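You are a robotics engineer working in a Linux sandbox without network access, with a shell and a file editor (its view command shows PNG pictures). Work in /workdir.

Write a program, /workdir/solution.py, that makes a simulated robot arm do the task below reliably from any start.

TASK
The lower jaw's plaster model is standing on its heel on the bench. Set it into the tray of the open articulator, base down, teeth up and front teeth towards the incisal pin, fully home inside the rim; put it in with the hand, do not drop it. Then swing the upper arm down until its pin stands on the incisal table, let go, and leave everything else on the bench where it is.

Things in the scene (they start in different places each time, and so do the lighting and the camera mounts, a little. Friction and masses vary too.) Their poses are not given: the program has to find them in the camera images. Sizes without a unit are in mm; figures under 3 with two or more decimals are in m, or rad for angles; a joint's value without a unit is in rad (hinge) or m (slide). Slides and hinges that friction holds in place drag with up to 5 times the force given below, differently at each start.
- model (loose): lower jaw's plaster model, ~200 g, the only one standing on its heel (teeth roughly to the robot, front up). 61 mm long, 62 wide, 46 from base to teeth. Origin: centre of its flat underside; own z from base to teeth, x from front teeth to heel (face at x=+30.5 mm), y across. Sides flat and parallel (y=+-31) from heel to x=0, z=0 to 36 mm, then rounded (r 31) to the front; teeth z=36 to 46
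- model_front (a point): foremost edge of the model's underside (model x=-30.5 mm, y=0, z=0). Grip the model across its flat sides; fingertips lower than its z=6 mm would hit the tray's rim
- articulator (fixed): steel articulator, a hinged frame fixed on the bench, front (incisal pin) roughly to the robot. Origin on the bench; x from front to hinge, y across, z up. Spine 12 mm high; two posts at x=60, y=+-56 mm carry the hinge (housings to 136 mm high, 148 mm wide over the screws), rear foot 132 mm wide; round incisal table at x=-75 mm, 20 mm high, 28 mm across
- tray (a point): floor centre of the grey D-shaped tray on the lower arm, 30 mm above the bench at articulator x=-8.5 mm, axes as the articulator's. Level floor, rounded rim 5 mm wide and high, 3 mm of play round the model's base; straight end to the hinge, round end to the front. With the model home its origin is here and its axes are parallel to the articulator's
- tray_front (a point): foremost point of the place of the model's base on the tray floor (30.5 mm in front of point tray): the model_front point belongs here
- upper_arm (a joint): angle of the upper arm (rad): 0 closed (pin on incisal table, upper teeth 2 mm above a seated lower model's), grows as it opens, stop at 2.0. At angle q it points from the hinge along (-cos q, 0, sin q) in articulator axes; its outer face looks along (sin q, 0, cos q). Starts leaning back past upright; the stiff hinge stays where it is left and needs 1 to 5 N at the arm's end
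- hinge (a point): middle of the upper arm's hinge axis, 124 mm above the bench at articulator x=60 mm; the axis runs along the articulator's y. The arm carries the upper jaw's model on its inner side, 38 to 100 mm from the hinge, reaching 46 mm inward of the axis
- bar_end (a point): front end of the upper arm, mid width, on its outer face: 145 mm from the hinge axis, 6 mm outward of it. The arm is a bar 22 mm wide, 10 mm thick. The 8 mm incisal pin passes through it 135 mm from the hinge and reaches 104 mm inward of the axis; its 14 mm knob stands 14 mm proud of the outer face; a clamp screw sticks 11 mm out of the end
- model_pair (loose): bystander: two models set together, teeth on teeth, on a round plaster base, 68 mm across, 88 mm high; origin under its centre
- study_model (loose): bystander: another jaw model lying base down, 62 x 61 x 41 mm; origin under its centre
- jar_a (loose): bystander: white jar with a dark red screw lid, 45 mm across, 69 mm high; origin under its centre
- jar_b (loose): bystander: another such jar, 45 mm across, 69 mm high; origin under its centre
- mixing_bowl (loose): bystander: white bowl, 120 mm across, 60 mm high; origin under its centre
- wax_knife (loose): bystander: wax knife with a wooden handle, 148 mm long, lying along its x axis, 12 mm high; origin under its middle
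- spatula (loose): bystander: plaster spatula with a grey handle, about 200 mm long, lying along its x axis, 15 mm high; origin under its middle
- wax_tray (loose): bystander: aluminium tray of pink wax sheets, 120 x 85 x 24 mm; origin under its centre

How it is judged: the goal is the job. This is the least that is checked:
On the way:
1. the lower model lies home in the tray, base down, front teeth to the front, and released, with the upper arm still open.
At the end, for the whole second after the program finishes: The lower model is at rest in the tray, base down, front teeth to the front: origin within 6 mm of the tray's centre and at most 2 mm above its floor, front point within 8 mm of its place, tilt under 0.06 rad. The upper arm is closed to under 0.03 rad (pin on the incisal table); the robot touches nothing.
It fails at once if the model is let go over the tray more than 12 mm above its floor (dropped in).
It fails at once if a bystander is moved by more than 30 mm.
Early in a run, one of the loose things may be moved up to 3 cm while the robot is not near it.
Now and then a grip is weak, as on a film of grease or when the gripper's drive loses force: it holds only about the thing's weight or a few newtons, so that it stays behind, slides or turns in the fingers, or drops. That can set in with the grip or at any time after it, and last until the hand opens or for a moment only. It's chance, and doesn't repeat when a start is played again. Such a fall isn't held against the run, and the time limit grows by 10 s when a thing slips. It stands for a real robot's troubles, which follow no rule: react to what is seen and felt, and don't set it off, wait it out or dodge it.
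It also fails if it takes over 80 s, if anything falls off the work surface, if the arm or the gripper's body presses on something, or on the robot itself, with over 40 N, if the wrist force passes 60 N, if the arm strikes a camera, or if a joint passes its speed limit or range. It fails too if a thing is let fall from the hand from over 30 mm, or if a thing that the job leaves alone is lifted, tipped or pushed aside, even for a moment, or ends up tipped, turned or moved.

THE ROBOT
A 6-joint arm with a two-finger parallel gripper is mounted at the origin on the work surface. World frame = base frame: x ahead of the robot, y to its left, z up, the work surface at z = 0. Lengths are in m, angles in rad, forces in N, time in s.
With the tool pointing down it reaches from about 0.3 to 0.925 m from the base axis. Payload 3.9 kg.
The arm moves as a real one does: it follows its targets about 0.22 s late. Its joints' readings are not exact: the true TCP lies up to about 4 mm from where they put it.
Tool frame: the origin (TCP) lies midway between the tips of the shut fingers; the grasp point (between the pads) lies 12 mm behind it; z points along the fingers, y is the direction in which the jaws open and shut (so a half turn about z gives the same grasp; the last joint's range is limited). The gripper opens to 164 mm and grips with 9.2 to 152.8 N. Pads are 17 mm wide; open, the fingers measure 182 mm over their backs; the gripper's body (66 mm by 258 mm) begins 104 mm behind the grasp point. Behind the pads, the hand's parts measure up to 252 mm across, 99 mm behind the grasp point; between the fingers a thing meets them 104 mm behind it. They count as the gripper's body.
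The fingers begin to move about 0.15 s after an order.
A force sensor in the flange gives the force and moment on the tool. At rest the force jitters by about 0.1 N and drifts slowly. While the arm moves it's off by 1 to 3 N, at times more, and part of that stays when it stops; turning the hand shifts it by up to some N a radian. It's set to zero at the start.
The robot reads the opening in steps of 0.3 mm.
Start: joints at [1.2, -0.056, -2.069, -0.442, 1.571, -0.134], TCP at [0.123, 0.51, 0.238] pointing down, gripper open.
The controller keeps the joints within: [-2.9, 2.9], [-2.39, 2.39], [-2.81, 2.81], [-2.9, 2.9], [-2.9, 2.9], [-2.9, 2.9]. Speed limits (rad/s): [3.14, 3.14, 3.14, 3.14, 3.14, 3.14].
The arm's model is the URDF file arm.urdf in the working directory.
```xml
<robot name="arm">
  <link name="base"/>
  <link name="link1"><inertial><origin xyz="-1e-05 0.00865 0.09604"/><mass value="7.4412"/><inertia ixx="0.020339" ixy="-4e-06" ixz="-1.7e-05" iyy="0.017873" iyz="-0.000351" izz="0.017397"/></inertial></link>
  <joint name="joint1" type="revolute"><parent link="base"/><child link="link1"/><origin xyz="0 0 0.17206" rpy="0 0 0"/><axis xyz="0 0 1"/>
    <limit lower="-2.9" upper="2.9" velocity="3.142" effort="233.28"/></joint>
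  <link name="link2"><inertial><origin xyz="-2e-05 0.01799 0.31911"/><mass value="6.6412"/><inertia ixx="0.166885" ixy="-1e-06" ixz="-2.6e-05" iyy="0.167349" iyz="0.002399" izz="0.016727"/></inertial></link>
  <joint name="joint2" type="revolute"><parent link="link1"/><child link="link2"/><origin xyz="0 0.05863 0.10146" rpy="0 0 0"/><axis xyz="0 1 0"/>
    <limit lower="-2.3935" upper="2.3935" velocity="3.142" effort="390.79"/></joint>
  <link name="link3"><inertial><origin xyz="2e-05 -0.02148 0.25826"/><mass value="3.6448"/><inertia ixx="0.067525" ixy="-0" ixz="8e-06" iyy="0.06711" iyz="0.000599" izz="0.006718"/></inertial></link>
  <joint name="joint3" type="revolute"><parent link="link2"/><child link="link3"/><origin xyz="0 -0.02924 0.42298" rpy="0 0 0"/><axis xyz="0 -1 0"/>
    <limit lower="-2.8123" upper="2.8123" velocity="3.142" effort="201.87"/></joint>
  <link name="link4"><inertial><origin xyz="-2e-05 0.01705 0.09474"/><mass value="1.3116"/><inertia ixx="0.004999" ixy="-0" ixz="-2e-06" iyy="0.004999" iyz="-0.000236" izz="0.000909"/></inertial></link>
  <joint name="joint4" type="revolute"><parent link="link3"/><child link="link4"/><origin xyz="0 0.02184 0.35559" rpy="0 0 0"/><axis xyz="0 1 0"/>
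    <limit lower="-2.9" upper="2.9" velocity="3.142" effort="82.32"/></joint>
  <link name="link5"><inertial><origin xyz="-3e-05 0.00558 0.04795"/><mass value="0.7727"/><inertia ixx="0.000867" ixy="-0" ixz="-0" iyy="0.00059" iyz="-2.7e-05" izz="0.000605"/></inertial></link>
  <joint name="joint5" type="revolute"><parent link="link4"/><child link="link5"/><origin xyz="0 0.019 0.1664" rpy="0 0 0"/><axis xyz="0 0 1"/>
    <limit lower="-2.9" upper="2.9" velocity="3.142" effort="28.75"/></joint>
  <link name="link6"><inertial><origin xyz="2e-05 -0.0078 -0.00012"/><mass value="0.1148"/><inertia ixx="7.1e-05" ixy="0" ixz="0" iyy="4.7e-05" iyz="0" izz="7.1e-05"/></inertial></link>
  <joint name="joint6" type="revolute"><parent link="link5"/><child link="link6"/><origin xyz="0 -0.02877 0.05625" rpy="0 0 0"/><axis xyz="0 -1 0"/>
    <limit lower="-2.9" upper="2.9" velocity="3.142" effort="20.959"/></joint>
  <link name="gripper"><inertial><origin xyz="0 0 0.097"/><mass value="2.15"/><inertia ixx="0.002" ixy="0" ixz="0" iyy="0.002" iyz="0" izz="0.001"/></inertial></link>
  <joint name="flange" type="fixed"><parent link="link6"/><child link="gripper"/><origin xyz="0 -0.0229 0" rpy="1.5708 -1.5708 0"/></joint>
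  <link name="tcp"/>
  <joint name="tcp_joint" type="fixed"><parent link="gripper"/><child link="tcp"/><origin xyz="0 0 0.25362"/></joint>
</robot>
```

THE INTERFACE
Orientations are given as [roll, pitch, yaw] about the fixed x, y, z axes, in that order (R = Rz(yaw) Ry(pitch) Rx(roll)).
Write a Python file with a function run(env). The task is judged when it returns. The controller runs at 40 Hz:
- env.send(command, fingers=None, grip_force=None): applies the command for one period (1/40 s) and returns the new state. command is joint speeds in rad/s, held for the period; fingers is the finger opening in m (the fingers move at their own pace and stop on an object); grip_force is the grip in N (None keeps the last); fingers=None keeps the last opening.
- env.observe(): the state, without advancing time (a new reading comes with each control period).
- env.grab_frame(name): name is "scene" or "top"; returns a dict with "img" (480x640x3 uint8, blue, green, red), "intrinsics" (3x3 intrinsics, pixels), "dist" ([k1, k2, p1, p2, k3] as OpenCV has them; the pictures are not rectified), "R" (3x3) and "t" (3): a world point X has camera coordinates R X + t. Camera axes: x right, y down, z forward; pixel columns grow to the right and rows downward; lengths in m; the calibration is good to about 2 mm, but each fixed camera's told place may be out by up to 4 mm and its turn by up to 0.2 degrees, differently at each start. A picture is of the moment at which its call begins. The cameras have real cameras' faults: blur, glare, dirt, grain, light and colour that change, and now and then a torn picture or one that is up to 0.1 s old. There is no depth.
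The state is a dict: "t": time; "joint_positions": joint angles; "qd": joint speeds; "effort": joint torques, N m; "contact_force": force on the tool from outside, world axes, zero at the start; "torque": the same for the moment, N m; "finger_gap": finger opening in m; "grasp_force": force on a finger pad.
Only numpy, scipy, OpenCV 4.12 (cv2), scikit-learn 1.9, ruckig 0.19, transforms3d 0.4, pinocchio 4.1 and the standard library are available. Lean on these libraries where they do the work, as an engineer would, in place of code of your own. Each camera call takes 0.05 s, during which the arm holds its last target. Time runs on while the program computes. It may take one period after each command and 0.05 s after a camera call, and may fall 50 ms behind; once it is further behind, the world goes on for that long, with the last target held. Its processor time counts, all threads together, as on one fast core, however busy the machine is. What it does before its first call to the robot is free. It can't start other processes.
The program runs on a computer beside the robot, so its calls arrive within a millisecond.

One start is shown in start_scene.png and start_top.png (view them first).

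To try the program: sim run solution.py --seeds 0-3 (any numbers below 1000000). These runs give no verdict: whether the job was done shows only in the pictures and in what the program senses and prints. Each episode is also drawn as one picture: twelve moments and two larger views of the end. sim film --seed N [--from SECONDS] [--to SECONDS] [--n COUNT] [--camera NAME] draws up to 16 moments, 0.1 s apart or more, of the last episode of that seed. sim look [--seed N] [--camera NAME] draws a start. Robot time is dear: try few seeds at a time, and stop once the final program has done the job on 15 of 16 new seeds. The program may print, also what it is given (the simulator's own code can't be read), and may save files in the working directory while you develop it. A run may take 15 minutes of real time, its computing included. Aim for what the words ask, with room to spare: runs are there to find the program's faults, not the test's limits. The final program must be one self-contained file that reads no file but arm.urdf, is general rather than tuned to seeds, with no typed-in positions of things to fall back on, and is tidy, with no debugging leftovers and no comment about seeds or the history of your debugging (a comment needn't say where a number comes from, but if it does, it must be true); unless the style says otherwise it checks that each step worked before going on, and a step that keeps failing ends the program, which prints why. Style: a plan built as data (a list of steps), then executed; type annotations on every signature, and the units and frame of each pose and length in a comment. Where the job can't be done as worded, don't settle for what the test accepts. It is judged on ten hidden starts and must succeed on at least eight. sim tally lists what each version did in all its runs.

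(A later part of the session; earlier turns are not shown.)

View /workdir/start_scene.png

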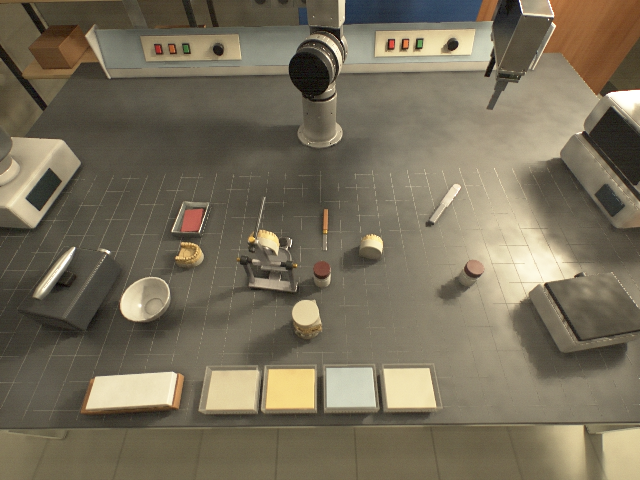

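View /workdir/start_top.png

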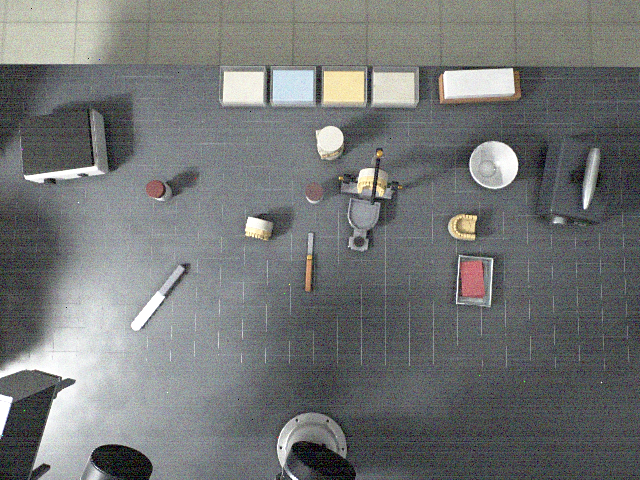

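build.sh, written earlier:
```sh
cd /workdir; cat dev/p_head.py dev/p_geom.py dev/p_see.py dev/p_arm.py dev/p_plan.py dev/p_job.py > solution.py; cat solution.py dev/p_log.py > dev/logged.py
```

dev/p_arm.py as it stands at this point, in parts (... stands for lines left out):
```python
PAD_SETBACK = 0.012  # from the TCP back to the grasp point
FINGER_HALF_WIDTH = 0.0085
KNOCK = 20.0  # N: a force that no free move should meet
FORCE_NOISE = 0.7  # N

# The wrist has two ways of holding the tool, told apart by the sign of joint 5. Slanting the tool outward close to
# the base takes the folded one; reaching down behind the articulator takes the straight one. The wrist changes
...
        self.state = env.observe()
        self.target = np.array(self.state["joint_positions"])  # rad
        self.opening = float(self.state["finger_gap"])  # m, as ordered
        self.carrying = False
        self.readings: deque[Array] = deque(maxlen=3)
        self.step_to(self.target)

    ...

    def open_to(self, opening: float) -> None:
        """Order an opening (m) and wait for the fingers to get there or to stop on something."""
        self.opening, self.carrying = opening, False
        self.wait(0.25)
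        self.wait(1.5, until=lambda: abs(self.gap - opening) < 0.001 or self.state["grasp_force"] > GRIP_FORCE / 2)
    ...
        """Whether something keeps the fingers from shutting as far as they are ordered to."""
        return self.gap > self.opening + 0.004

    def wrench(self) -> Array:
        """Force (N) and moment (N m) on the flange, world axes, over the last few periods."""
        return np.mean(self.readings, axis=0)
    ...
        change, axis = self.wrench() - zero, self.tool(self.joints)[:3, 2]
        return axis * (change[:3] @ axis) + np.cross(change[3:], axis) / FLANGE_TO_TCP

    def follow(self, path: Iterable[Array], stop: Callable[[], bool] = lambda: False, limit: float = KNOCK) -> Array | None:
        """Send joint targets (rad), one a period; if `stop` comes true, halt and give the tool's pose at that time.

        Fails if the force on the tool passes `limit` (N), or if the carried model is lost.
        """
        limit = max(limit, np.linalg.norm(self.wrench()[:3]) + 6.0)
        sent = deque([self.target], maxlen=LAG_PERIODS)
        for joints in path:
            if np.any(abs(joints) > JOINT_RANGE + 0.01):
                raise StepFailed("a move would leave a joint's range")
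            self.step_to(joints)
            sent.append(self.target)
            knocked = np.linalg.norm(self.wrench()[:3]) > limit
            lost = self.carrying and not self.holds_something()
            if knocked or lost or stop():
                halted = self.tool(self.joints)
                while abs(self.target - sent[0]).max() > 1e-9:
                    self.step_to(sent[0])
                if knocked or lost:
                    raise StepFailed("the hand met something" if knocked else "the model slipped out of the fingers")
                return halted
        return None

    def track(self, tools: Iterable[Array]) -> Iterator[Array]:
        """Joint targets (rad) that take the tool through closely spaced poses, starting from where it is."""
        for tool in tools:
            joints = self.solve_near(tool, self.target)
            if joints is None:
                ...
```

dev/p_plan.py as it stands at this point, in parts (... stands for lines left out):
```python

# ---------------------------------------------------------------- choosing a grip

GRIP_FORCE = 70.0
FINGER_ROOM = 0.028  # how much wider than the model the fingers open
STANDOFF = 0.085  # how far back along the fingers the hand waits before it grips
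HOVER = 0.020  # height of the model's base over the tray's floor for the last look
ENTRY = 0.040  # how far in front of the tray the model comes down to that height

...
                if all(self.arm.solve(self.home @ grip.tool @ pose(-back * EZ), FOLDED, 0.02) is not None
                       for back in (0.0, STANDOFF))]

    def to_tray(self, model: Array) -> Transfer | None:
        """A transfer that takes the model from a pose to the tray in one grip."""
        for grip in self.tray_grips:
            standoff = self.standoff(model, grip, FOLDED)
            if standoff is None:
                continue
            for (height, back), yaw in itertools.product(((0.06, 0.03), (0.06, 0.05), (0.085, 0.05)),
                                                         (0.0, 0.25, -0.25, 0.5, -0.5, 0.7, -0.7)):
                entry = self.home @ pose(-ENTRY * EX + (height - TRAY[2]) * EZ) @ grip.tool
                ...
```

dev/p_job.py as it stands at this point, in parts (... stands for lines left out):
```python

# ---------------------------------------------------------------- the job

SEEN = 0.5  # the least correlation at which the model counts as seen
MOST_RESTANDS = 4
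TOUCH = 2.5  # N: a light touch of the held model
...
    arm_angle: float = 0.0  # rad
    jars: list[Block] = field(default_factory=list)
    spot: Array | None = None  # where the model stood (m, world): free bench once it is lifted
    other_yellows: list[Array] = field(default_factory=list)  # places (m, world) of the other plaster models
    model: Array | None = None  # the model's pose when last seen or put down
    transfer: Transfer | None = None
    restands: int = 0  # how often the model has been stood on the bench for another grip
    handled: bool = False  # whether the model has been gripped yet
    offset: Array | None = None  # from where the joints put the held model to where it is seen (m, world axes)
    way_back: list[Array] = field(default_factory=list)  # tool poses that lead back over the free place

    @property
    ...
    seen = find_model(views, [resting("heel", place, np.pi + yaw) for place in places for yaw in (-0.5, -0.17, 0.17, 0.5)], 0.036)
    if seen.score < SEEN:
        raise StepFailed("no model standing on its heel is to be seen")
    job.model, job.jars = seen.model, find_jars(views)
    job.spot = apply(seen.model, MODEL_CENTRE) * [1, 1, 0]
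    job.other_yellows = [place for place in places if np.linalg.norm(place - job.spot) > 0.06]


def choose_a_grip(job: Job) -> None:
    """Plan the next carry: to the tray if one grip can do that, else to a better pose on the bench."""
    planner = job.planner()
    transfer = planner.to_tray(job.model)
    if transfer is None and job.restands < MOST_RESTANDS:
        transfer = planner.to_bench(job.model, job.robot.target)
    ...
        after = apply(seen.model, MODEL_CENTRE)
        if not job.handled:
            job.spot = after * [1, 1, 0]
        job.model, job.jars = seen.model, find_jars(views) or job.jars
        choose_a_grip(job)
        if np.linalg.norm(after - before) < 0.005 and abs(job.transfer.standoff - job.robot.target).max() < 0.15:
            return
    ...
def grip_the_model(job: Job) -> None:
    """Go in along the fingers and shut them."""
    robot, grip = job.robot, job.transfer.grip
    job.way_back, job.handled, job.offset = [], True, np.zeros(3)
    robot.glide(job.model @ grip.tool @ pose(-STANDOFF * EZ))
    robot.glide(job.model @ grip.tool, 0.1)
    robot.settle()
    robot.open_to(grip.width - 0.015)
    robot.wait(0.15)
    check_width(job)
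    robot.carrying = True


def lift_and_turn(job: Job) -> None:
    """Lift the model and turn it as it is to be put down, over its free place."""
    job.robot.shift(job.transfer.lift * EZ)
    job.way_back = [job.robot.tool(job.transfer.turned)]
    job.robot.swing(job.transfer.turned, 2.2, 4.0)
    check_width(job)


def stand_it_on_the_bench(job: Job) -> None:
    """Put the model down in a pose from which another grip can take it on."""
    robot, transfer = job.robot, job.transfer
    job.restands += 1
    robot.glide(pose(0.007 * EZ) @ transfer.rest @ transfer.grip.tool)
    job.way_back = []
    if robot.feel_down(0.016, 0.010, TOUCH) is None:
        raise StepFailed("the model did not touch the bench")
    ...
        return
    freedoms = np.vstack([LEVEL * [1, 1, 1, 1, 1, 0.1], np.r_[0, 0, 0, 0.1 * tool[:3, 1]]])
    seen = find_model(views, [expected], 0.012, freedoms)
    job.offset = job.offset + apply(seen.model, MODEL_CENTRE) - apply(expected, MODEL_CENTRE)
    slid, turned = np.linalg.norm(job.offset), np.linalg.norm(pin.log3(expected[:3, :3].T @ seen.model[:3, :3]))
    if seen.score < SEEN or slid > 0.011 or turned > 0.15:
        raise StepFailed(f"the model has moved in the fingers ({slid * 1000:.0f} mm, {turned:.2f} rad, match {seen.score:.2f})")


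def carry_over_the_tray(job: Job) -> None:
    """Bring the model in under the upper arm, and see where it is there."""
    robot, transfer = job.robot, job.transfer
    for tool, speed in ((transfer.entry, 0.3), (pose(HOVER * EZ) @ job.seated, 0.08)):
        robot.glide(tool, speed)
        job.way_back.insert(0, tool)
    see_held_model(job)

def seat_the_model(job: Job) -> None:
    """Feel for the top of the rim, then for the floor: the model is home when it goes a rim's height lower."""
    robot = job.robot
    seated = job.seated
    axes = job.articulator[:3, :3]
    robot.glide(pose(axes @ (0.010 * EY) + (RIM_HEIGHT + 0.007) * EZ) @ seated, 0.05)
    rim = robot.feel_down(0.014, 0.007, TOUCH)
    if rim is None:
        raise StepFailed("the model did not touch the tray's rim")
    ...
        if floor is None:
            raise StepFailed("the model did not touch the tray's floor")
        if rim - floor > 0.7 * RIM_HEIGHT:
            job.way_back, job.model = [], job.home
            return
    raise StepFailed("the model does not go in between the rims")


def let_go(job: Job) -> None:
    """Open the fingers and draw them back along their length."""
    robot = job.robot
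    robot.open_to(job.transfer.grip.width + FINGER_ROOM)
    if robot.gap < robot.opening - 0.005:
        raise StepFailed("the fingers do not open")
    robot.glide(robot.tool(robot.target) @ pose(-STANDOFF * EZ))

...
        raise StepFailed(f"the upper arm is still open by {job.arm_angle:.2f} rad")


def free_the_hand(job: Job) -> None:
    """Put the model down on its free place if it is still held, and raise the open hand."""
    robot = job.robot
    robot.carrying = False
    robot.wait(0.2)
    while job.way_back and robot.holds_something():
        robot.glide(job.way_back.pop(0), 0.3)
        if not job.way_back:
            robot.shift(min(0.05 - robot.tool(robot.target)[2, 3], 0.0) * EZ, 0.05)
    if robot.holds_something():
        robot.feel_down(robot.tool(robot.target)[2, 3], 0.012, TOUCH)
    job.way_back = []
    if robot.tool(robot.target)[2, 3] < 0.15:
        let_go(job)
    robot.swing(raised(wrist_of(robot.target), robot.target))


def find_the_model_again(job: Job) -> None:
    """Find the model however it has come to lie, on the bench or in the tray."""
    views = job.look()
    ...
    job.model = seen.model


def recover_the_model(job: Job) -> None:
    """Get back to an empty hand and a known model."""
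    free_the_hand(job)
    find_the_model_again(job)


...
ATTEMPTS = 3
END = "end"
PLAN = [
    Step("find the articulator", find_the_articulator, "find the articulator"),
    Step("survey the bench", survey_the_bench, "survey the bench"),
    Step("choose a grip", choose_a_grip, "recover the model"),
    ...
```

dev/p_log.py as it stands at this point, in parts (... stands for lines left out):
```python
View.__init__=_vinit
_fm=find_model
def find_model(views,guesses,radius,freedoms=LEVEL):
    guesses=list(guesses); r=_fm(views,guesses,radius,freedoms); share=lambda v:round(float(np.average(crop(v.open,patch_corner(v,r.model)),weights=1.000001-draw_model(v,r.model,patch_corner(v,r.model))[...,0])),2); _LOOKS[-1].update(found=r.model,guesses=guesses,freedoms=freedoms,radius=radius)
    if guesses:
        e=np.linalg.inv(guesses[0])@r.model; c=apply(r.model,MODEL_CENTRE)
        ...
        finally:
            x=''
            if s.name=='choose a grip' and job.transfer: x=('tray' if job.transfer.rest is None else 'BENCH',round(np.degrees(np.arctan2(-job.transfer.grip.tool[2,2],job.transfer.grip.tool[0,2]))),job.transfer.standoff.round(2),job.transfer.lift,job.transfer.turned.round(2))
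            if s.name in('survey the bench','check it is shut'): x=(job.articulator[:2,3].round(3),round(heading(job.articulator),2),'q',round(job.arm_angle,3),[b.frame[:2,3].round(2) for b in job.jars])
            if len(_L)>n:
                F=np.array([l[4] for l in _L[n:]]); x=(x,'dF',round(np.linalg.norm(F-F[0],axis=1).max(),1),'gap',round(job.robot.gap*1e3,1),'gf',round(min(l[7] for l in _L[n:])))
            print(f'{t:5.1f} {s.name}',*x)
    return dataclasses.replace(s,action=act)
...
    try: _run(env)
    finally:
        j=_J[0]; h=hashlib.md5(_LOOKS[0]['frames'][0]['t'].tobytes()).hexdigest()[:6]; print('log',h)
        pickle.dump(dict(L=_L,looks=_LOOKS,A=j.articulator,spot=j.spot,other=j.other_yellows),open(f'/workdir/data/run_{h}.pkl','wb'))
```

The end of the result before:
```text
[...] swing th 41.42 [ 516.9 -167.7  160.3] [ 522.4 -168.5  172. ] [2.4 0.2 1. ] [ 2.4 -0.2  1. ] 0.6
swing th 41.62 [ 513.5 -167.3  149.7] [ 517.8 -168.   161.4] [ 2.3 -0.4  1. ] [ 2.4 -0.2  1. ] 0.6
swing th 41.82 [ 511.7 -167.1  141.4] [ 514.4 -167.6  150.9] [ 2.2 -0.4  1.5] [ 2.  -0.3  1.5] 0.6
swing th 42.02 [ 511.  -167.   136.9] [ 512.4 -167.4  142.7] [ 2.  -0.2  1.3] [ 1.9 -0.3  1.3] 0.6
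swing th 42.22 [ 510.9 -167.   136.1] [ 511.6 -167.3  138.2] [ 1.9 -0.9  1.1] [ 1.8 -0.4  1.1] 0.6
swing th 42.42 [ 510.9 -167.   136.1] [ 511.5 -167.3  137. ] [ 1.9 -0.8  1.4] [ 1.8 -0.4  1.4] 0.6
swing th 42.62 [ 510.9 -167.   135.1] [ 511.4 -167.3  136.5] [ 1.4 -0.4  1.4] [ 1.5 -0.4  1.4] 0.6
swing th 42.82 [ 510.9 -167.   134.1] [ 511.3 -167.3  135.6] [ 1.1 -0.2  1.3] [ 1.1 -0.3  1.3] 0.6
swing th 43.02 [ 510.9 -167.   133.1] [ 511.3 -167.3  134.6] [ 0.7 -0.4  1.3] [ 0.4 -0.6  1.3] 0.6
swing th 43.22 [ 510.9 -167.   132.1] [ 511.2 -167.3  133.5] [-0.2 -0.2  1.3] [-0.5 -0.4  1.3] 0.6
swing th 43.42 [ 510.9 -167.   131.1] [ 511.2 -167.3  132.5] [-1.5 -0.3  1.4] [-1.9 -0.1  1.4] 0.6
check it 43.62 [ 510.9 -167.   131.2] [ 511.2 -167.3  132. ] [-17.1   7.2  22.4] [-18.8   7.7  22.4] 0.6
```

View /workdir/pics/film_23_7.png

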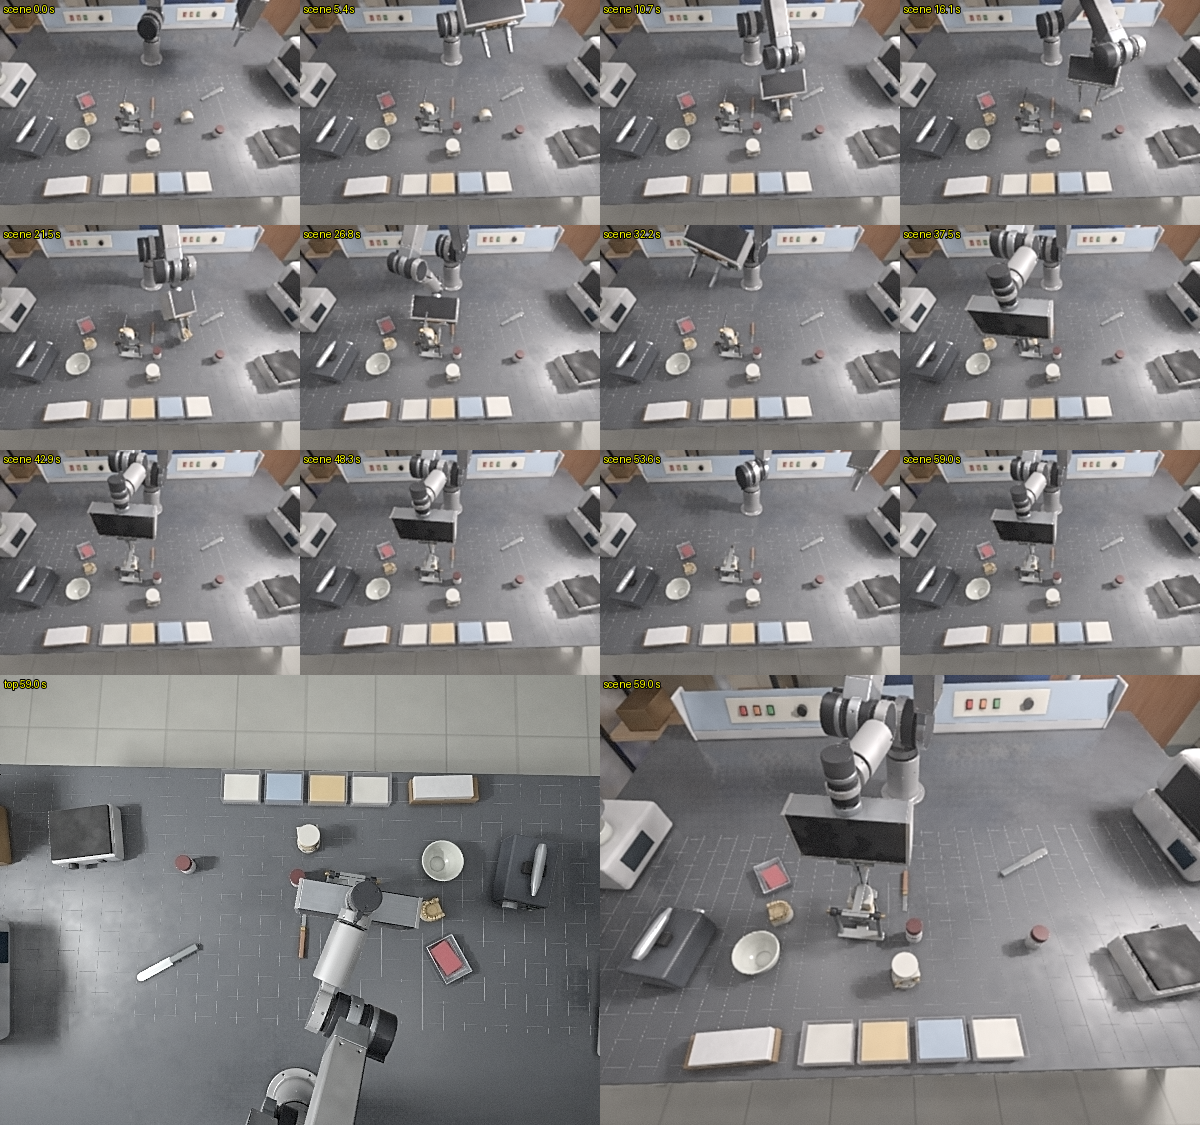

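```bash
cd /workdir; python3 - <<'E'
exec(open('dev/sub.py').read())
between('p_arm.py',"    def follow(","    def track(",'''    def follow(self, path: Iterable[Array], stop: Callable[[], bool] = lambda: False, limit: float = KNOCK) -> Array | None:
        """Send joint targets (rad), one a period; if `stop` comes true, halt and give the tool's pose at that time.

        Fails if the force on the tool passes `limit` (N), or if the watch finds fault with the grip.
        """
        limit = max(limit, np.linalg.norm(self.wrench()[:3]) + 6.0)
        sent = deque([self.target], maxlen=LAG_PERIODS)
        for joints in path:
            if np.any(abs(joints) > JOINT_RANGE + 0.01):
                raise StepFailed("a move would leave a joint's range")
            self.step_to(joints)
            sent.append(self.target)
            knocked = np.linalg.norm(self.wrench()[:3]) > limit
            if knocked or stop():
                halted = self.tool(self.joints)
                while abs(self.target - sent[0]).max() > 1e-9:  # take back the targets not yet reached
                    self.step_to(sent[0])
                self.wait(0.15)
                if knocked:
                    raise StepFailed("the hand met something")
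                return halted
            if self.watch is not None:
                self.watch()
        return None

''')
sub('p_arm.py',("        self.carrying = False\n","        self.watch: Callable[[], None] | None = None  # a check of the grip that runs during moves\n"),
("self.opening, self.carrying = opening, False","self.opening, self.watch = opening, None"),
("    def wrench(self)",'''    def check_held(self) -> None:
        """Fail if the fingers have shut on nothing."""
        if not self.holds_something():
            raise StepFailed("the model slipped out of the fingers")

    def check_firm(self) -> None:
        """Fail unless the pads press on something with most of the ordered force."""
        self.check_held()
        if self.state["grasp_force"] < GRIP_FORCE / 3:
            raise StepFailed("the grip has gone weak")

    def wrench(self)'''),
("FORCE_NOISE = 0.7  # N","FORCE_NOISE = 0.7  # N\nGRIP_FORCE = 70.0  # N"))
sub('p_plan.py',("GRIP_FORCE = 70.0\n",""),("0.0245)","0.0225)"),("HOVER = 0.020","HOVER = 0.024"),
('''    def to_tray(self, model: Array) -> Transfer | None:
        """A transfer that takes the model from a pose to the tray in one grip."""
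        for grip in self.tray_grips:
            standoff = self.standoff(model, grip, FOLDED)
            if standoff is None:
                continue
''','''    def to_tray(self, model: Array, now: Array) -> Transfer | None:
        """A transfer that takes the model from a pose to the tray in one grip, for an arm now at joints (rad)."""
        options = [(grip, standoff) for grip in self.tray_grips
                   if (standoff := self.standoff(model, grip, FOLDED)) is not None]
        # Prefer not to roll the hand over; after that the flattest grip, which hides the tray least from above.
        options.sort(key=lambda option: (abs(option[1][5] - now[5]) > np.pi / 2, -option[0].tool[2, 2]))
        for grip, standoff in options:
'''))
sub('p_job.py',("planner.to_tray(job.model)","planner.to_tray(job.model, job.robot.target)"),
("    other_yellows: list[Array] = field(default_factory=list)  # places (m, world) of the other plaster models\n","    first_views: dict[str, View] = field(default_factory=dict)  # the bench before anything was touched\n"),
("    offset: Array | None = None  # from where the joints put the held model to where it is seen (m, world axes)\n","    # From where the joints put the held model to where the cameras see it (m, world axes).\n    offset: Array = field(default_factory=lambda: np.zeros(3))\n"),
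("    job.other_yellows = [place for place in places if np.linalg.norm(place - job.spot) > 0.06]\n",""),
("job.model, job.jars = seen.model, find_jars(views)\n","job.model, job.jars, job.first_views = seen.model, find_jars(views), views\n"),
("        job.model, job.jars = seen.model, find_jars(views) or job.jars\n","""        jars = find_jars(views)
        hidden = [old for old in job.jars if all(np.linalg.norm(old.frame - jar.frame) > 0.04 for jar in jars)]
        job.model, job.jars = seen.model, jars + hidden
"""),
("""    job.way_back, job.handled, job.offset = [], True, np.zeros(3)
    robot.glide(job.model @ grip.tool @ pose(-STANDOFF * EZ))
    robot.glide(job.model @ grip.tool, 0.1)
""","""    job.way_back, job.handled = [], True
    tool = pose(-job.offset) @ job.model @ grip.tool
    robot.glide(tool @ pose(-STANDOFF * EZ))
    robot.glide(tool, 0.1)
"""),("    robot.carrying = True\n","    robot.watch = robot.check_firm\n"),("    robot.carrying = False\n","    robot.watch = None\n"),
("""    job.robot.shift(job.transfer.lift * EZ)
    job.way_back = [job.robot.tool(job.transfer.turned)]
    job.robot.swing(job.transfer.turned, 2.2, 4.0)
""","""    robot = job.robot
    robot.shift(job.transfer.lift * EZ)
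    job.way_back = [robot.tool(job.transfer.turned)]
    robot.swing(job.transfer.turned, 2.2, 4.0)
"""),
("""    robot, transfer = job.robot, job.transfer
    for tool, speed in""","""    robot, transfer = job.robot, job.transfer
    robot.check_firm()
    robot.watch = robot.check_held  # from here on the tray is the nearest place to put the model down
    for tool, speed in"""),
("(RIM_HEIGHT + 0.007) * EZ) @ seated, 0.05)\n    rim = robot.feel_down(0.014, 0.007, TOUCH)","(RIM_HEIGHT + 0.013) * EZ) @ seated, 0.05)\n    rim = robot.feel_down(0.020, 0.008, TOUCH)"),
("""            job.way_back, job.model = [], job.home
            return
""","""            job.way_back, job.model = [], job.home
            return
        if robot.state["grasp_force"] < GRIP_FORCE / 3:
            job.way_back = []
            raise StepFailed("the grip has gone weak with the model on the rim")
"""),
("robot.feel_down(robot.tool(robot.target)[2, 3], 0.012, TOUCH)","robot.feel_down(robot.tool(robot.target)[2, 3] - 0.013, 0.012, TOUCH)"),
)
between('p_job.py',"    job.offset = job.offset + apply","def carry_over",'''    moved = apply(seen.model, MODEL_CENTRE) - apply(expected, MODEL_CENTRE)
    slid, turned = np.linalg.norm(moved), np.linalg.norm(pin.log3(expected[:3, :3].T @ seen.model[:3, :3]))
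    if seen.score < SEEN or slid > 0.012 or turned > 0.15:
        raise StepFailed(f"the model has moved in the fingers ({slid * 1000:.0f} mm, {turned:.2f} rad, match {seen.score:.2f})")
    job.offset = job.offset + moved


''')
between('p_job.py',"def find_the_model_again","def recover_the_model",'''def find_the_model_again(job: Job, near: Array) -> None:
    """Find the model however it has come to lie, on the bench or in the tray, starting near a point (m, world)."""
    views, sightings = job.look(), []
    on_tray = apply(job.home, RIM_HEIGHT / 2 * EZ)
    yaws = np.linspace(-np.pi, np.pi, 16, endpoint=False)
    for place in sorted(yellow_places(views), key=lambda point: np.linalg.norm(point - near))[:3]:
        if np.linalg.norm((place - on_tray)[:2]) < 0.035:
            place = on_tray
        seen = find_model(views, [resting(rest, place, yaw) for rest in RESTS for yaw in yaws], 0.030)
        # Another plaster model is told from this one by having been there from the start.
        if np.linalg.norm(place - job.spot) < 0.08 or find_model(job.first_views, [seen.model], 0.036).score < seen.score - 0.12:
            sightings.append(seen)
            if seen.score > 0.7:
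                break
    best = max(sightings, key=lambda sighting: sighting.score, default=None)
    if best is None or best.score < SEEN:
        raise StepFailed("the model is not to be seen")
    job.model = best.model


''')
sub('p_job.py',("    free_the_hand(job)\n    find_the_model_again(job)","    find_the_model_again(job, free_the_hand(job))"),
('''def free_the_hand(job: Job) -> None:
    """Put the model down on its free place if it is still held, and raise the open hand."""''','''def free_the_hand(job: Job) -> Array:
    """Put the model down if it is still held and raise the open hand; gives the place (m, world) that it left."""'''),
("""    if robot.tool(robot.target)[2, 3] < 0.15:
        let_go(job)
    robot.swing(raised(wrist_of(robot.target), robot.target))
""","""    tip = robot.tool(robot.target)[:3, 3]
    if tip[2] < 0.15:
        let_go(job)
    robot.swing(raised(wrist_of(robot.target), robot.target))
    return tip * [1, 1, 0]
"""),("SEEN = 0.5 ","SEEN = 0.45 "))
sub('p_log.py',(",other=j.other_yellows",""),("round(min(l[7] for l in _L[n:])))","round(min(l[7] for l in _L[n:])))"),("[b.frame[:2,3].round(2) for b in job.jars])","len(job.jars))"),
("_LOOKS[-1].update(found","(_LOOKS[-1] if 'found' not in _LOOKS[-1] or 'recover' in _tag[0] and len(guesses)>1 and r.score>_LOOKS[-1]['score'] else {}).update(score=r.score,found"))
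E
sh dev/build.sh; time sim run dev/logged.py --seeds 8-13 | grep -v "find the art"
```

```text
seed 8: ran (46.89 s, 0.82 s of it while the program computed)
  peaks (forces smoothed over 0.04 s; joint_speed as a share of its limit): {'wrist_N': 31.5, 'joint_speed': 0.7}
  printed:
       fit 0.83 views [1.0, 1.0] at [ 0.582 -0.168  0.028] down [ 1. -0. -0.]
      0.2 survey the bench (array([0.564, 0.2  ]), 0.15, 'q', 1.7, 3) dF 0.6 gap 164.0 gf 0
      1.3 choose a grip tray 30 [-0.54  0.73 -1.23  2.28 -1.8   2.73] 0.05 [-0.5   0.41 -1.9   1.36 -1.76 -0.11]
       fit 0.85 views [1.0, 1.0] d [15.2  2.9] rot [ 0.022  0.    -0.   ]
       fit 0.84 views [1.0, 1.0] d [0. 0.] rot [-0.004 -0.     0.   ]
      1.3 reach for the model  dF 8.1 gap 90.1 gf 0
      8.1 grip the model  dF 2.0 gap 61.7 gf 0
     10.6 lift and turn it  dF 7.7 gap 61.7 gf 70
       fit 0.75 views [0.83, 0.75] d [-2.   3.9] rot [-0.    -0.007 -0.009]
     13.3 check the hold  dF 2.0 gap 61.7 gf 70
       fit 0.62 views [0.8, 0.19] d [-1.8  1. ] rot [0.    0.015 0.   ]
     13.7 carry it over the tray  dF 3.4 gap 61.7 gf 70
       feel (55.0, 'model z', 8.5) th 2.5
       feel (53.7, 'model z', 7.2) th 2.5
       feel (54.7, 'model z', 8.2) th 2.5
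       feel (53.9, 'model z', 7.4) th 2.5
       feel (50.1, 'model z', 3.6) th 2.5
     16.9 seat it  dF 11.9 gap 61.7 gf 70
     29.1 let go  dF 5.9 gap 90.1 gf 0
       fit 0.73 views [0.96, 0.19] d [-0.4  2.1] rot [ 0.    -0.    -0.024]
     30.4 check the seat  dF 5.2 gap 90.1 gf 0
       feel (132.1, 'model z', 85.6) th 9.0
     32.0 swing the upper arm down  dF 33.2 gap 0.6 gf 0
     42.2 check it is shut (array([0.564, 0.2  ]), 0.15, 'q', 0.01, 3) dF 35.8 gap 0.6 gf 0
    45.3 s: the model is in the tray and the articulator is shut.
    log 40e2d3
seed 9: ran (80.56 s, 2.61 s of it while the program computed)
  peaks (forces smoothed over 0.04 s; joint_speed as a share of its limit): {'wrist_N': 27.14, 'joint_speed': 0.7}
  printed:
       fit 0.73 views [1.0, 1.0] at [0.581 0.142 0.028] down [ 1. -0. -0.]
      0.2 survey the bench (array([ 0.59 , -0.125]), 0.13, 'q', 1.7, 4) dF 0.5 gap 164.0 gf 0
      1.3 choose a grip tray 30 [ 0.07  0.68 -1.29  2.22 -1.65 -0.13] 0.05 [-0.19  0.44 -1.9   1.44 -2.14  2.76]
       fit 0.81 views [0.0, 1.0] d [17.8  7.4] rot [-0.014  0.     0.   ]
       fit 0.81 views [0.0, 1.0] d [0.2 0.1] rot [-0.013 -0.     0.   ]
      1.3 reach for the model  dF 6.3 gap 90.1 gf 0
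      7.7 grip the model  dF 1.5 gap 61.7 gf 0
     10.3 lift and turn it  dF 6.7 gap 61.7 gf 70
       fit 0.60 views [0.85, 0.7] d [-2.8  3.7] rot [0.    0.073 0.007]
     12.9 check the hold  dF 1.3 gap 61.7 gf 70
       fit 0.58 views [0.65, 0.0] d [0.3 2.3] rot [-0.     0.    -0.002]
     13.4 carry it over the tray  dF 3.1 gap 61.7 gf 70
       feel (53.6, 'model z', 7.1) th 2.5
       feel (51.1, 'model z', 4.6) th 2.5
       feel (54.9, 'model z', 8.4) th 2.5
       feel (54.6, 'model z', 8.1) th 2.5
       feel (51.1, 'model z', 4.6) th 2.5
       feel (55.7, 'model z', 9.2) th 2.5
       feel (54.0, 'model z', 7.5) th 2.5
       feel (55.7, 'model z', 9.2) th 2.5
       feel (53.6, 'model z', 7.1) th 2.5
       feel (55.6, 'model z', 9.1) th 2.5
     16.3 seat it  dF 12.8 gap 61.7 gf 70
    36.3 s: 'seat it' failed: the model does not go in between the rims
       feel (21.0, 'model z', -25.5) th 2.5
       fit 0.68 views [1.0, 1.0] at [0.548 0.143 0.02 ] down [-0. -0. -1.]
       fit 0.68 views [1.0, 1.0] at [0.548 0.143 0.02 ] down [-0. -0. -1.]
       fit 0.33 views [1.0, 1.0] at [0.641 0.023 0.031] down [-0. -1. -0.]
       fit 0.31 views [1.0, 1.0] d [-0.2 -1.1] rot [ 0.    -0.018 -0.   ]
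     36.3 recover the model  dF 13.4 gap 90.1 gf 0
     46.3 choose a grip tray 40 [-0.21  0.46 -1.84  1.67 -2.09  2.64] 0.05 [-0.11  0.52 -1.62  1.8  -2.02  2.73]
       fit 0.67 views [1.0, 1.0] d [ 0.4 -0. ] rot [0.    0.    0.006]
     46.3 reach for the model  dF 6.3 gap 90.1 gf 0
     49.9 grip the model  dF 1.7 gap 61.7 gf 0
     52.7 lift and turn it  dF 6.1 gap 61.7 gf 70
       fit 0.57 views [0.85, 0.69] d [-0.5 -1.5] rot [0.    0.09  0.001]
     53.8 check the hold  dF 2.1 gap 61.7 gf 70
       fit 0.55 views [0.63, 0.0] d [2.1 1.1] rot [-0.     0.014 -0.001]
     54.2 carry it over the tray  dF 3.1 gap 61.7 gf 70
       feel (50.1, 'model z', 5.3) th 2.5
       feel (45.2, 'model z', 0.4) th 2.5
     57.1 seat it  dF 12.6 gap 61.7 gf 70
     63.2 let go  dF 8.0 gap 90.1 gf 0
       fit 0.49 views [0.86, 0.01] d [-1.3  2.1] rot [ 0.    -0.    -0.035]
     64.5 check the seat  dF 4.1 gap 90.1 gf 0
       feel (132.1, 'model z', 87.3) th 9.0
     65.9 swing the upper arm down  dF 26.6 gap 0.6 gf 0
     75.8 check it is shut (array([ 0.59 , -0.125]), 0.13, 'q', 0.05, 4) dF 31.1 gap 0.6 gf 0
    79.0 s: the model is in the tray and the articulator is shut.
    log 5e87fb
seed 10: stopped at 80.00 s: out of time (80.0 s, 1.82 s of it while the program computed)
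  peaks (forces smoothed over 0.04 s; joint_speed as a share of its limit): {'wrist_N': 12.73, 'joint_speed': 0.69}
  printed:
       fit 0.81 views [1.0, 1.0] at [ 0.554 -0.19   0.028] down [ 1. -0. -0.]
      0.2 survey the bench (array([0.605, 0.14 ]), -0.17, 'q', 1.82, 3) dF 0.7 gap 164.0 gf 0
      1.3 choose a grip tray 40 [-0.81  0.71 -1.4   2.15 -2.13 -0.84] 0.07500000000000001 [-0.23  0.55 -1.64  1.74 -1.12 -2.73]
       fit 0.83 views [1.0, 1.0] d [  6.8 -19.9] rot [-0.003  0.     0.   ]
       fit 0.82 views [1.0, 1.0] d [ 0. -0.] rot [-0.006  0.     0.   ]
      1.3 reach for the model  dF 6.9 gap 90.1 gf 0
      8.3 grip the model  dF 2.1 gap 61.7 gf 0
     11.0 lift and turn it  dF 6.4 gap 61.7 gf 70
       fit 0.56 views [0.0, 0.49] d [-1.6  6.2] rot [-0.    -0.011 -0.003]
     13.2 check the hold  dF 1.5 gap 61.7 gf 70
     13.6 carry it over the tray  dF 3.5 gap 61.7 gf 70
       feel (53.5, 'model z', 8.7) th 2.5
       feel (53.9, 'model z', 9.1) th 2.5
       feel (50.0, 'model z', 5.2) th 2.5
       feel (54.5, 'model z', 9.7) th 2.5
       feel (52.8, 'model z', 8.0) th 2.5
       feel (55.0, 'model z', 10.2) th 2.5
       feel (50.0, 'model z', 5.2) th 2.5
       feel (55.0, 'model z', 10.2) th 2.5
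       feel (54.1, 'model z', 9.3) th 2.5
       feel (54.9, 'model z', 10.1) th 2.5
     16.8 seat it  dF 10.3 gap 61.7 gf 70
    38.1 s: 'seat it' failed: the model does not go in between the rims
       feel (19.7, 'model z', -25.1) th 2.5
       fit 0.81 views [1.0, 1.0] at [ 0.51  -0.186  0.02 ] down [-0. -0. -1.]
     38.1 recover the model  dF 11.7 gap 90.1 gf 0
     48.2 choose a grip tray 40 [-0.11  0.54 -1.72  1.75 -1.   -2.58] 0.05 [-0.26  0.54 -1.57  1.82 -1.12 -2.73]
       fit 0.80 views [0.63, 1.0] d [-0.5 -0.8] rot [0.    0.    0.018]
     48.2 reach for the model  dF 5.6 gap 90.1 gf 0
     50.8 grip the model  dF 3.7 gap 61.7 gf 0
     53.6 lift and turn it  dF 4.9 gap 61.7 gf 70
       fit 0.52 views [0.0, 0.5] d [-6.8 -6.7] rot [-0.     0.027 -0.005]
     54.7 check the hold  dF 1.4 gap 61.7 gf 70
     55.1 carry it over the tray  dF 3.6 gap 61.7 gf 70
       feel (50.4, 'model z', 5.6) th 2.5
       feel (50.3, 'model z', 5.5) th 2.5
       feel (50.5, 'model z', 5.7) th 2.5
       feel (50.2, 'model z', 5.5) th 2.5
       feel (50.5, 'model z', 5.7) th 2.5
       feel (50.1, 'model z', 5.3) th 2.5
       feel (50.5, 'model z', 5.7) th 2.5
       feel (50.5, 'model z', 5.7) th 2.5
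       feel (50.4, 'model z', 5.7) th 2.5
     58.3 seat it  dF 12.8 gap 61.7 gf 70
    log 6bb19f
seed 11: stopped at 90.00 s: out of time (90.0 s, 3.86 s of it while the program computed)
  peaks (forces smoothed over 0.04 s; joint_speed as a share of its limit): {'wrist_N': 15.17, 'joint_speed': 0.7}
  printed:
       fit 0.82 views [1.0, 1.0] at [ 0.528 -0.125  0.028] down [ 1. -0. -0.]
      0.2 survey the bench (array([0.546, 0.158]), -0.23, 'q', 1.73, 4) dF 0.7 gap 164.0 gf 0
      1.3 choose a grip tray 30 [-0.45  0.57 -1.51  2.13 -1.7  -0.22] 0.05 [-0.07  0.45 -1.89  1.44 -1.01 -2.77]
       fit 0.82 views [0.91, 1.0] d [-8.3 25.5] rot [-0.008  0.     0.   ]
       fit 0.77 views [0.91, 1.0] d [-0.2 -0.2] rot [-0.003 -0.     0.   ]
      1.3 reach for the model  dF 8.2 gap 90.1 gf 0
      7.8 grip the model  dF 2.6 gap 61.7 gf 0
     10.5 lift and turn it  dF 8.4 gap 61.7 gf 70
       fit 0.74 views [0.41, 0.63] d [-5.9  0.4] rot [-0.    -0.034 -0.002]
     13.0 check the hold  dF 0.8 gap 61.7 gf 70
       fit 0.41 views [0.75, 0.0] d [ 0.1 -1.5] rot [-0.     0.024 -0.002]
     13.4 carry it over the tray  dF 2.7 gap 61.7 gf 70
    16.4 s: 'carry it over the tray' failed: the model has moved in the fingers (1 mm, 0.02 rad, match 0.41)
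       feel (23.0, 'model z', -23.5) th 2.5
       fit 0.76 views [1.0, 1.0] at [ 0.485 -0.095  0.02 ] down [-0. -0. -1.]
     16.4 recover the model  dF 18.8 gap 90.1 gf 0
     25.5 choose a grip tray 40 [ 0.09  0.47 -1.86  1.7  -0.99 -2.55] 0.05 [-0.08  0.48 -1.76  1.7  -1.11 -2.72]
       fit 0.74 views [1.0, 1.0] d [-0.1 -0.4] rot [0.    0.    0.011]
     25.5 reach for the model  dF 5.4 gap 90.1 gf 0
     27.9 grip the model  dF 1.7 gap 61.7 gf 0
     30.7 lift and turn it  dF 4.2 gap 61.7 gf 56
       fit 0.77 views [0.0, 0.64] d [ 0.6 -0.5] rot [ 0.    -0.03   0.001]
     31.7 check the hold  dF 1.2 gap 61.7 gf 56
       fit 0.39 views [0.68, 0.0] d [-1.7  0.9] rot [-0.     0.015 -0.004]
     32.0 carry it over the tray  dF 2.3 gap 61.7 gf 56
    34.8 s: 'carry it over the tray' failed: the model has moved in the fingers (2 mm, 0.02 rad, match 0.39)
       feel (14.9, 'model z', -29.9) th 2.5
       fit 0.72 views [1.0, 1.0] at [ 0.484 -0.094  0.02 ] down [-0. -0. -1.]
     34.8 recover the model  dF 6.6 gap 90.1 gf 0
     44.4 choose a grip tray 40 [ 0.09  0.46 -1.87  1.69 -0.99 -2.55] 0.05 [-0.08  0.48 -1.76  1.7  -1.11 -2.72]
       fit 0.77 views [1.0, 1.0] d [0.1 0.3] rot [0. 0. 0.]
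     44.4 reach for the model  dF 6.4 gap 90.1 gf 0
     47.0 grip the model  dF 1.9 gap 61.7 gf 0
     49.7 lift and turn it  dF 0.0 gap 62.0 gf 22
    49.7 s: 'lift and turn it' failed: the grip has gone weak
       feel None th 2.5
       fit 0.76 views [1.0, 1.0] at [ 0.484 -0.094  0.02 ] down [-0. -0. -1.]
     49.7 recover the model  dF 5.5 gap 90.1 gf 0
     53.2 choose a grip tray 40 [ 0.1   0.48 -1.85  1.71 -0.97 -2.53] 0.05 [-0.08  0.48 -1.76  1.7  -1.11 -2.72]
       fit 0.74 views [1.0, 1.0] d [ 0.1 -0.2] rot [ 0.    -0.    -0.013]
     53.2 reach for the model  dF 5.9 gap 90.1 gf 0
     55.6 grip the model  dF 2.3 gap 61.7 gf 0
     58.4 lift and turn it  dF 5.2 gap 61.7 gf 70
       fit 0.78 views [0.0, 0.66] d [ 0.5 -0.9] rot [ 0.    -0.026  0.004]
     59.5 check the hold  dF 0.9 gap 61.7 gf 70
       fit 0.54 views [0.68, 0.0] d [ 1.5 -5.4] rot [-0.    0.04 -0.  ]
     59.9 carry it over the tray  dF 2.6 gap 61.7 gf 70
       feel (50.3, 'model z', 5.5) th 2.5
       feel (50.2, 'model z', 5.4) th 2.5
       feel (49.6, 'model z', 4.8) th 2.5
       feel (50.2, 'model z', 5.4) th 2.5
       feel (50.3, 'model z', 5.5) th 2.5
       feel (50.0, 'model z', 5.2) th 2.5
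       feel (50.3, 'model z', 5.6) th 2.5
       feel (45.4, 'model z', 0.6) th 2.5
     62.7 seat it  dF 14.3 gap 61.7 gf 70
     81.0 let go  dF 9.5 gap 90.1 gf 0
       fit 0.51 views [0.96, 0.0] d [-0.5  1.1] rot [0.    0.    0.026]
     82.3 check the seat  dF 4.0 gap 90.1 gf 0
     83.7 swing the upper arm down  dF 14.1 gap 0.6 gf 0
    log 94136f
seed 12: ran (62.56 s, 2.58 s of it while the program computed)
  peaks (forces smoothed over 0.04 s; joint_speed as a share of its limit): {'wrist_N': 26.17, 'joint_speed': 0.7}
  printed:
       fit 0.86 views [1.0, 1.0] at [0.539 0.202 0.028] down [ 1. -0. -0.]
      0.2 survey the bench (array([ 0.564, -0.181]), -0.17, 'q', 1.785, 3) dF 0.5 gap 164.0 gf 0
      1.3 choose a grip tray 40 [ 0.52  0.67 -1.41  2.07 -1.13  0.59] 0.05 [-0.02  0.51 -1.72  1.72 -2.03  2.71]
       fit 0.85 views [1.0, 1.0] d [-12.9   9. ] rot [-0.008  0.     0.   ]
       fit 0.86 views [1.0, 1.0] d [-0. -0.] rot [ 0.002  0.    -0.   ]
      1.3 reach for the model  dF 5.2 gap 90.1 gf 0
      7.6 grip the model  dF 2.2 gap 61.7 gf 0
     10.1 lift and turn it  dF 1.1 gap 62.0 gf 17
    10.2 s: 'lift and turn it' failed: the grip has gone weak
       feel None th 2.5
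       fit 0.86 views [1.0, 1.0] at [0.527 0.213 0.028] down [ 1. -0. -0.]
     10.2 recover the model  dF 4.2 gap 90.1 gf 0
     13.8 choose a grip tray 40 [ 0.56  0.67 -1.42  2.08 -1.11  0.63] 0.05 [-0.    0.5  -1.74  1.71 -2.04  2.7 ]
       fit 0.86 views [1.0, 1.0] d [-0.  -0.1] rot [-0.001  0.     0.   ]
     13.8 reach for the model  dF 3.8 gap 90.1 gf 0
     16.4 grip the model  dF 2.3 gap 61.7 gf 0
     18.9 lift and turn it  dF 1.2 gap 62.0 gf 20
    19.0 s: 'lift and turn it' failed: the grip has gone weak
       feel None th 2.5
       fit 0.85 views [1.0, 1.0] at [0.528 0.214 0.028] down [ 1. -0. -0.]
     19.0 recover the model  dF 4.8 gap 90.1 gf 0
     22.6 choose a grip tray 40 [ 0.56  0.68 -1.41  2.08 -1.11  0.64] 0.05 [-0.    0.5  -1.74  1.71 -2.04  2.7 ]
       fit 0.85 views [1.0, 1.0] d [-0.1 -0. ] rot [ 0.001 -0.    -0.   ]
     22.6 reach for the model  dF 4.2 gap 90.1 gf 0
     25.3 grip the model  dF 2.1 gap 61.7 gf 0
     27.6 lift and turn it  dF 5.1 gap 61.7 gf 70
       fit 0.75 views [0.83, 0.59] d [-2.   2.1] rot [-0.     0.04  -0.012]
     29.9 check the hold  dF 2.2 gap 61.7 gf 70
       fit 0.73 views [0.76, 0.15] d [1.3 4.8] rot [-0.    -0.045 -0.002]
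     30.4 carry it over the tray  dF 3.3 gap 61.7 gf 70
       feel (53.0, 'model z', 8.2) th 2.5
       feel (53.1, 'model z', 8.3) th 2.5
       feel (52.6, 'model z', 7.8) th 2.5
       feel (53.5, 'model z', 8.7) th 2.5
       feel (49.0, 'model z', 4.2) th 2.5
     33.7 seat it  dF 16.2 gap 61.7 gf 70
     45.0 let go  dF 9.9 gap 90.1 gf 0
       fit 0.77 views [0.99, 0.24] d [-0.8  3. ] rot [0.    0.    0.034]
     46.3 check the seat  dF 6.5 gap 90.1 gf 0
       feel (132.1, 'model z', 87.3) th 9.0
     47.7 swing the upper arm down  dF 27.8 gap 0.6 gf 0
     57.7 check it is shut (array([ 0.564, -0.181]), -0.17, 'q', 0.01, 3) dF 30.1 gap 0.6 gf 0
    61.0 s: the model is in the tray and the articulator is shut.
    log bf8280
seed 13: ran (31.81 s, 2.41 s of it while the program computed)
  peaks (forces smoothed over 0.04 s; joint_speed as a share of its limit): {'wrist_N': 14.63, 'joint_speed': 0.7}
  printed:
       fit 0.84 views [1.0, 1.0] at [0.582 0.196 0.028] down [ 1. -0. -0.]
      0.2 survey the bench (array([ 0.545, -0.124]), -0.12, 'q', 1.81, 3) dF 0.9 gap 164.0 gf 0
      1.3 choose a grip tray 30 [ 0.4   0.86 -1.    2.41 -1.26 -2.56] 0.05 [ 0.11  0.43 -1.88  1.37 -1.75 -0.11]
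       fit 0.85 views [1.0, 1.0] d [ -6.3 -27.3] rot [ 0.009  0.    -0.   ]
       fit 0.85 views [1.0, 1.0] d [ 0. -0.] rot [-0.006 -0.     0.   ]
      1.3 reach for the model  dF 6.0 gap 90.1 gf 0
      8.1 grip the model  dF 1.9 gap 61.7 gf 0
     10.7 lift and turn it  dF 0.5 gap 62.0 gf 21
    10.8 s: 'lift and turn it' failed: the grip has gone weak
       feel None th 2.5
       fit 0.85 views [1.0, 1.0] at [0.577 0.17  0.028] down [ 1. -0. -0.]
     10.8 recover the model  dF 3.7 gap 90.1 gf 0
     14.4 choose a grip tray 30 [ 0.36  0.82 -1.08  2.37 -1.28 -2.59] 0.05 [ 0.06  0.4  -1.92  1.36 -1.76 -0.11]
       fit 0.85 views [1.0, 1.0] d [ 0.1 -0.1] rot [-0.012 -0.     0.   ]
     14.4 reach for the model  dF 4.9 gap 90.1 gf 0
     17.1 grip the model  dF 2.0 gap 61.7 gf 0
     19.7 lift and turn it  dF 1.5 gap 62.0 gf 20
    19.8 s: 'lift and turn it' failed: the grip has gone weak
       feel None th 2.5
       fit 0.85 views [1.0, 1.0] at [0.578 0.172 0.028] down [ 1. -0. -0.]
     19.8 recover the model  dF 15.8 gap 90.1 gf 0
     23.4 choose a grip tray 30 [ 0.35  0.82 -1.08  2.37 -1.28 -2.6 ] 0.05 [ 0.06  0.4  -1.92  1.36 -1.76 -0.11]
       fit 0.84 views [1.0, 1.0] d [ 0.  -0.1] rot [-0.004  0.     0.   ]
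     23.4 reach for the model  dF 4.2 gap 90.1 gf 0
     26.0 grip the model  dF 2.1 gap 61.7 gf 0
     28.6 lift and turn it  dF 5.7 gap 62.0 gf 23
    30.5 s: 'lift and turn it' failed: the grip has gone weak
    Giving up: 'lift and turn it' has failed 3 times.
    log 2c8a77
seed 8 drawn, picture: /workdir/pics/film_29_8.png
seed 9 drawn, picture: /workdir/pics/film_29_9.png
seed 10 drawn, picture: /workdir/pics/film_29_10.png
seed 11 drawn, picture: /workdir/pics/film_29_11.png
seed 12 drawn, picture: /workdir/pics/film_29_12.png
seed 13 drawn, picture: /workdir/pics/film_29_13.png
6 run

real	5m42.178s
user	0m0.069s
sys	0m0.018s
```

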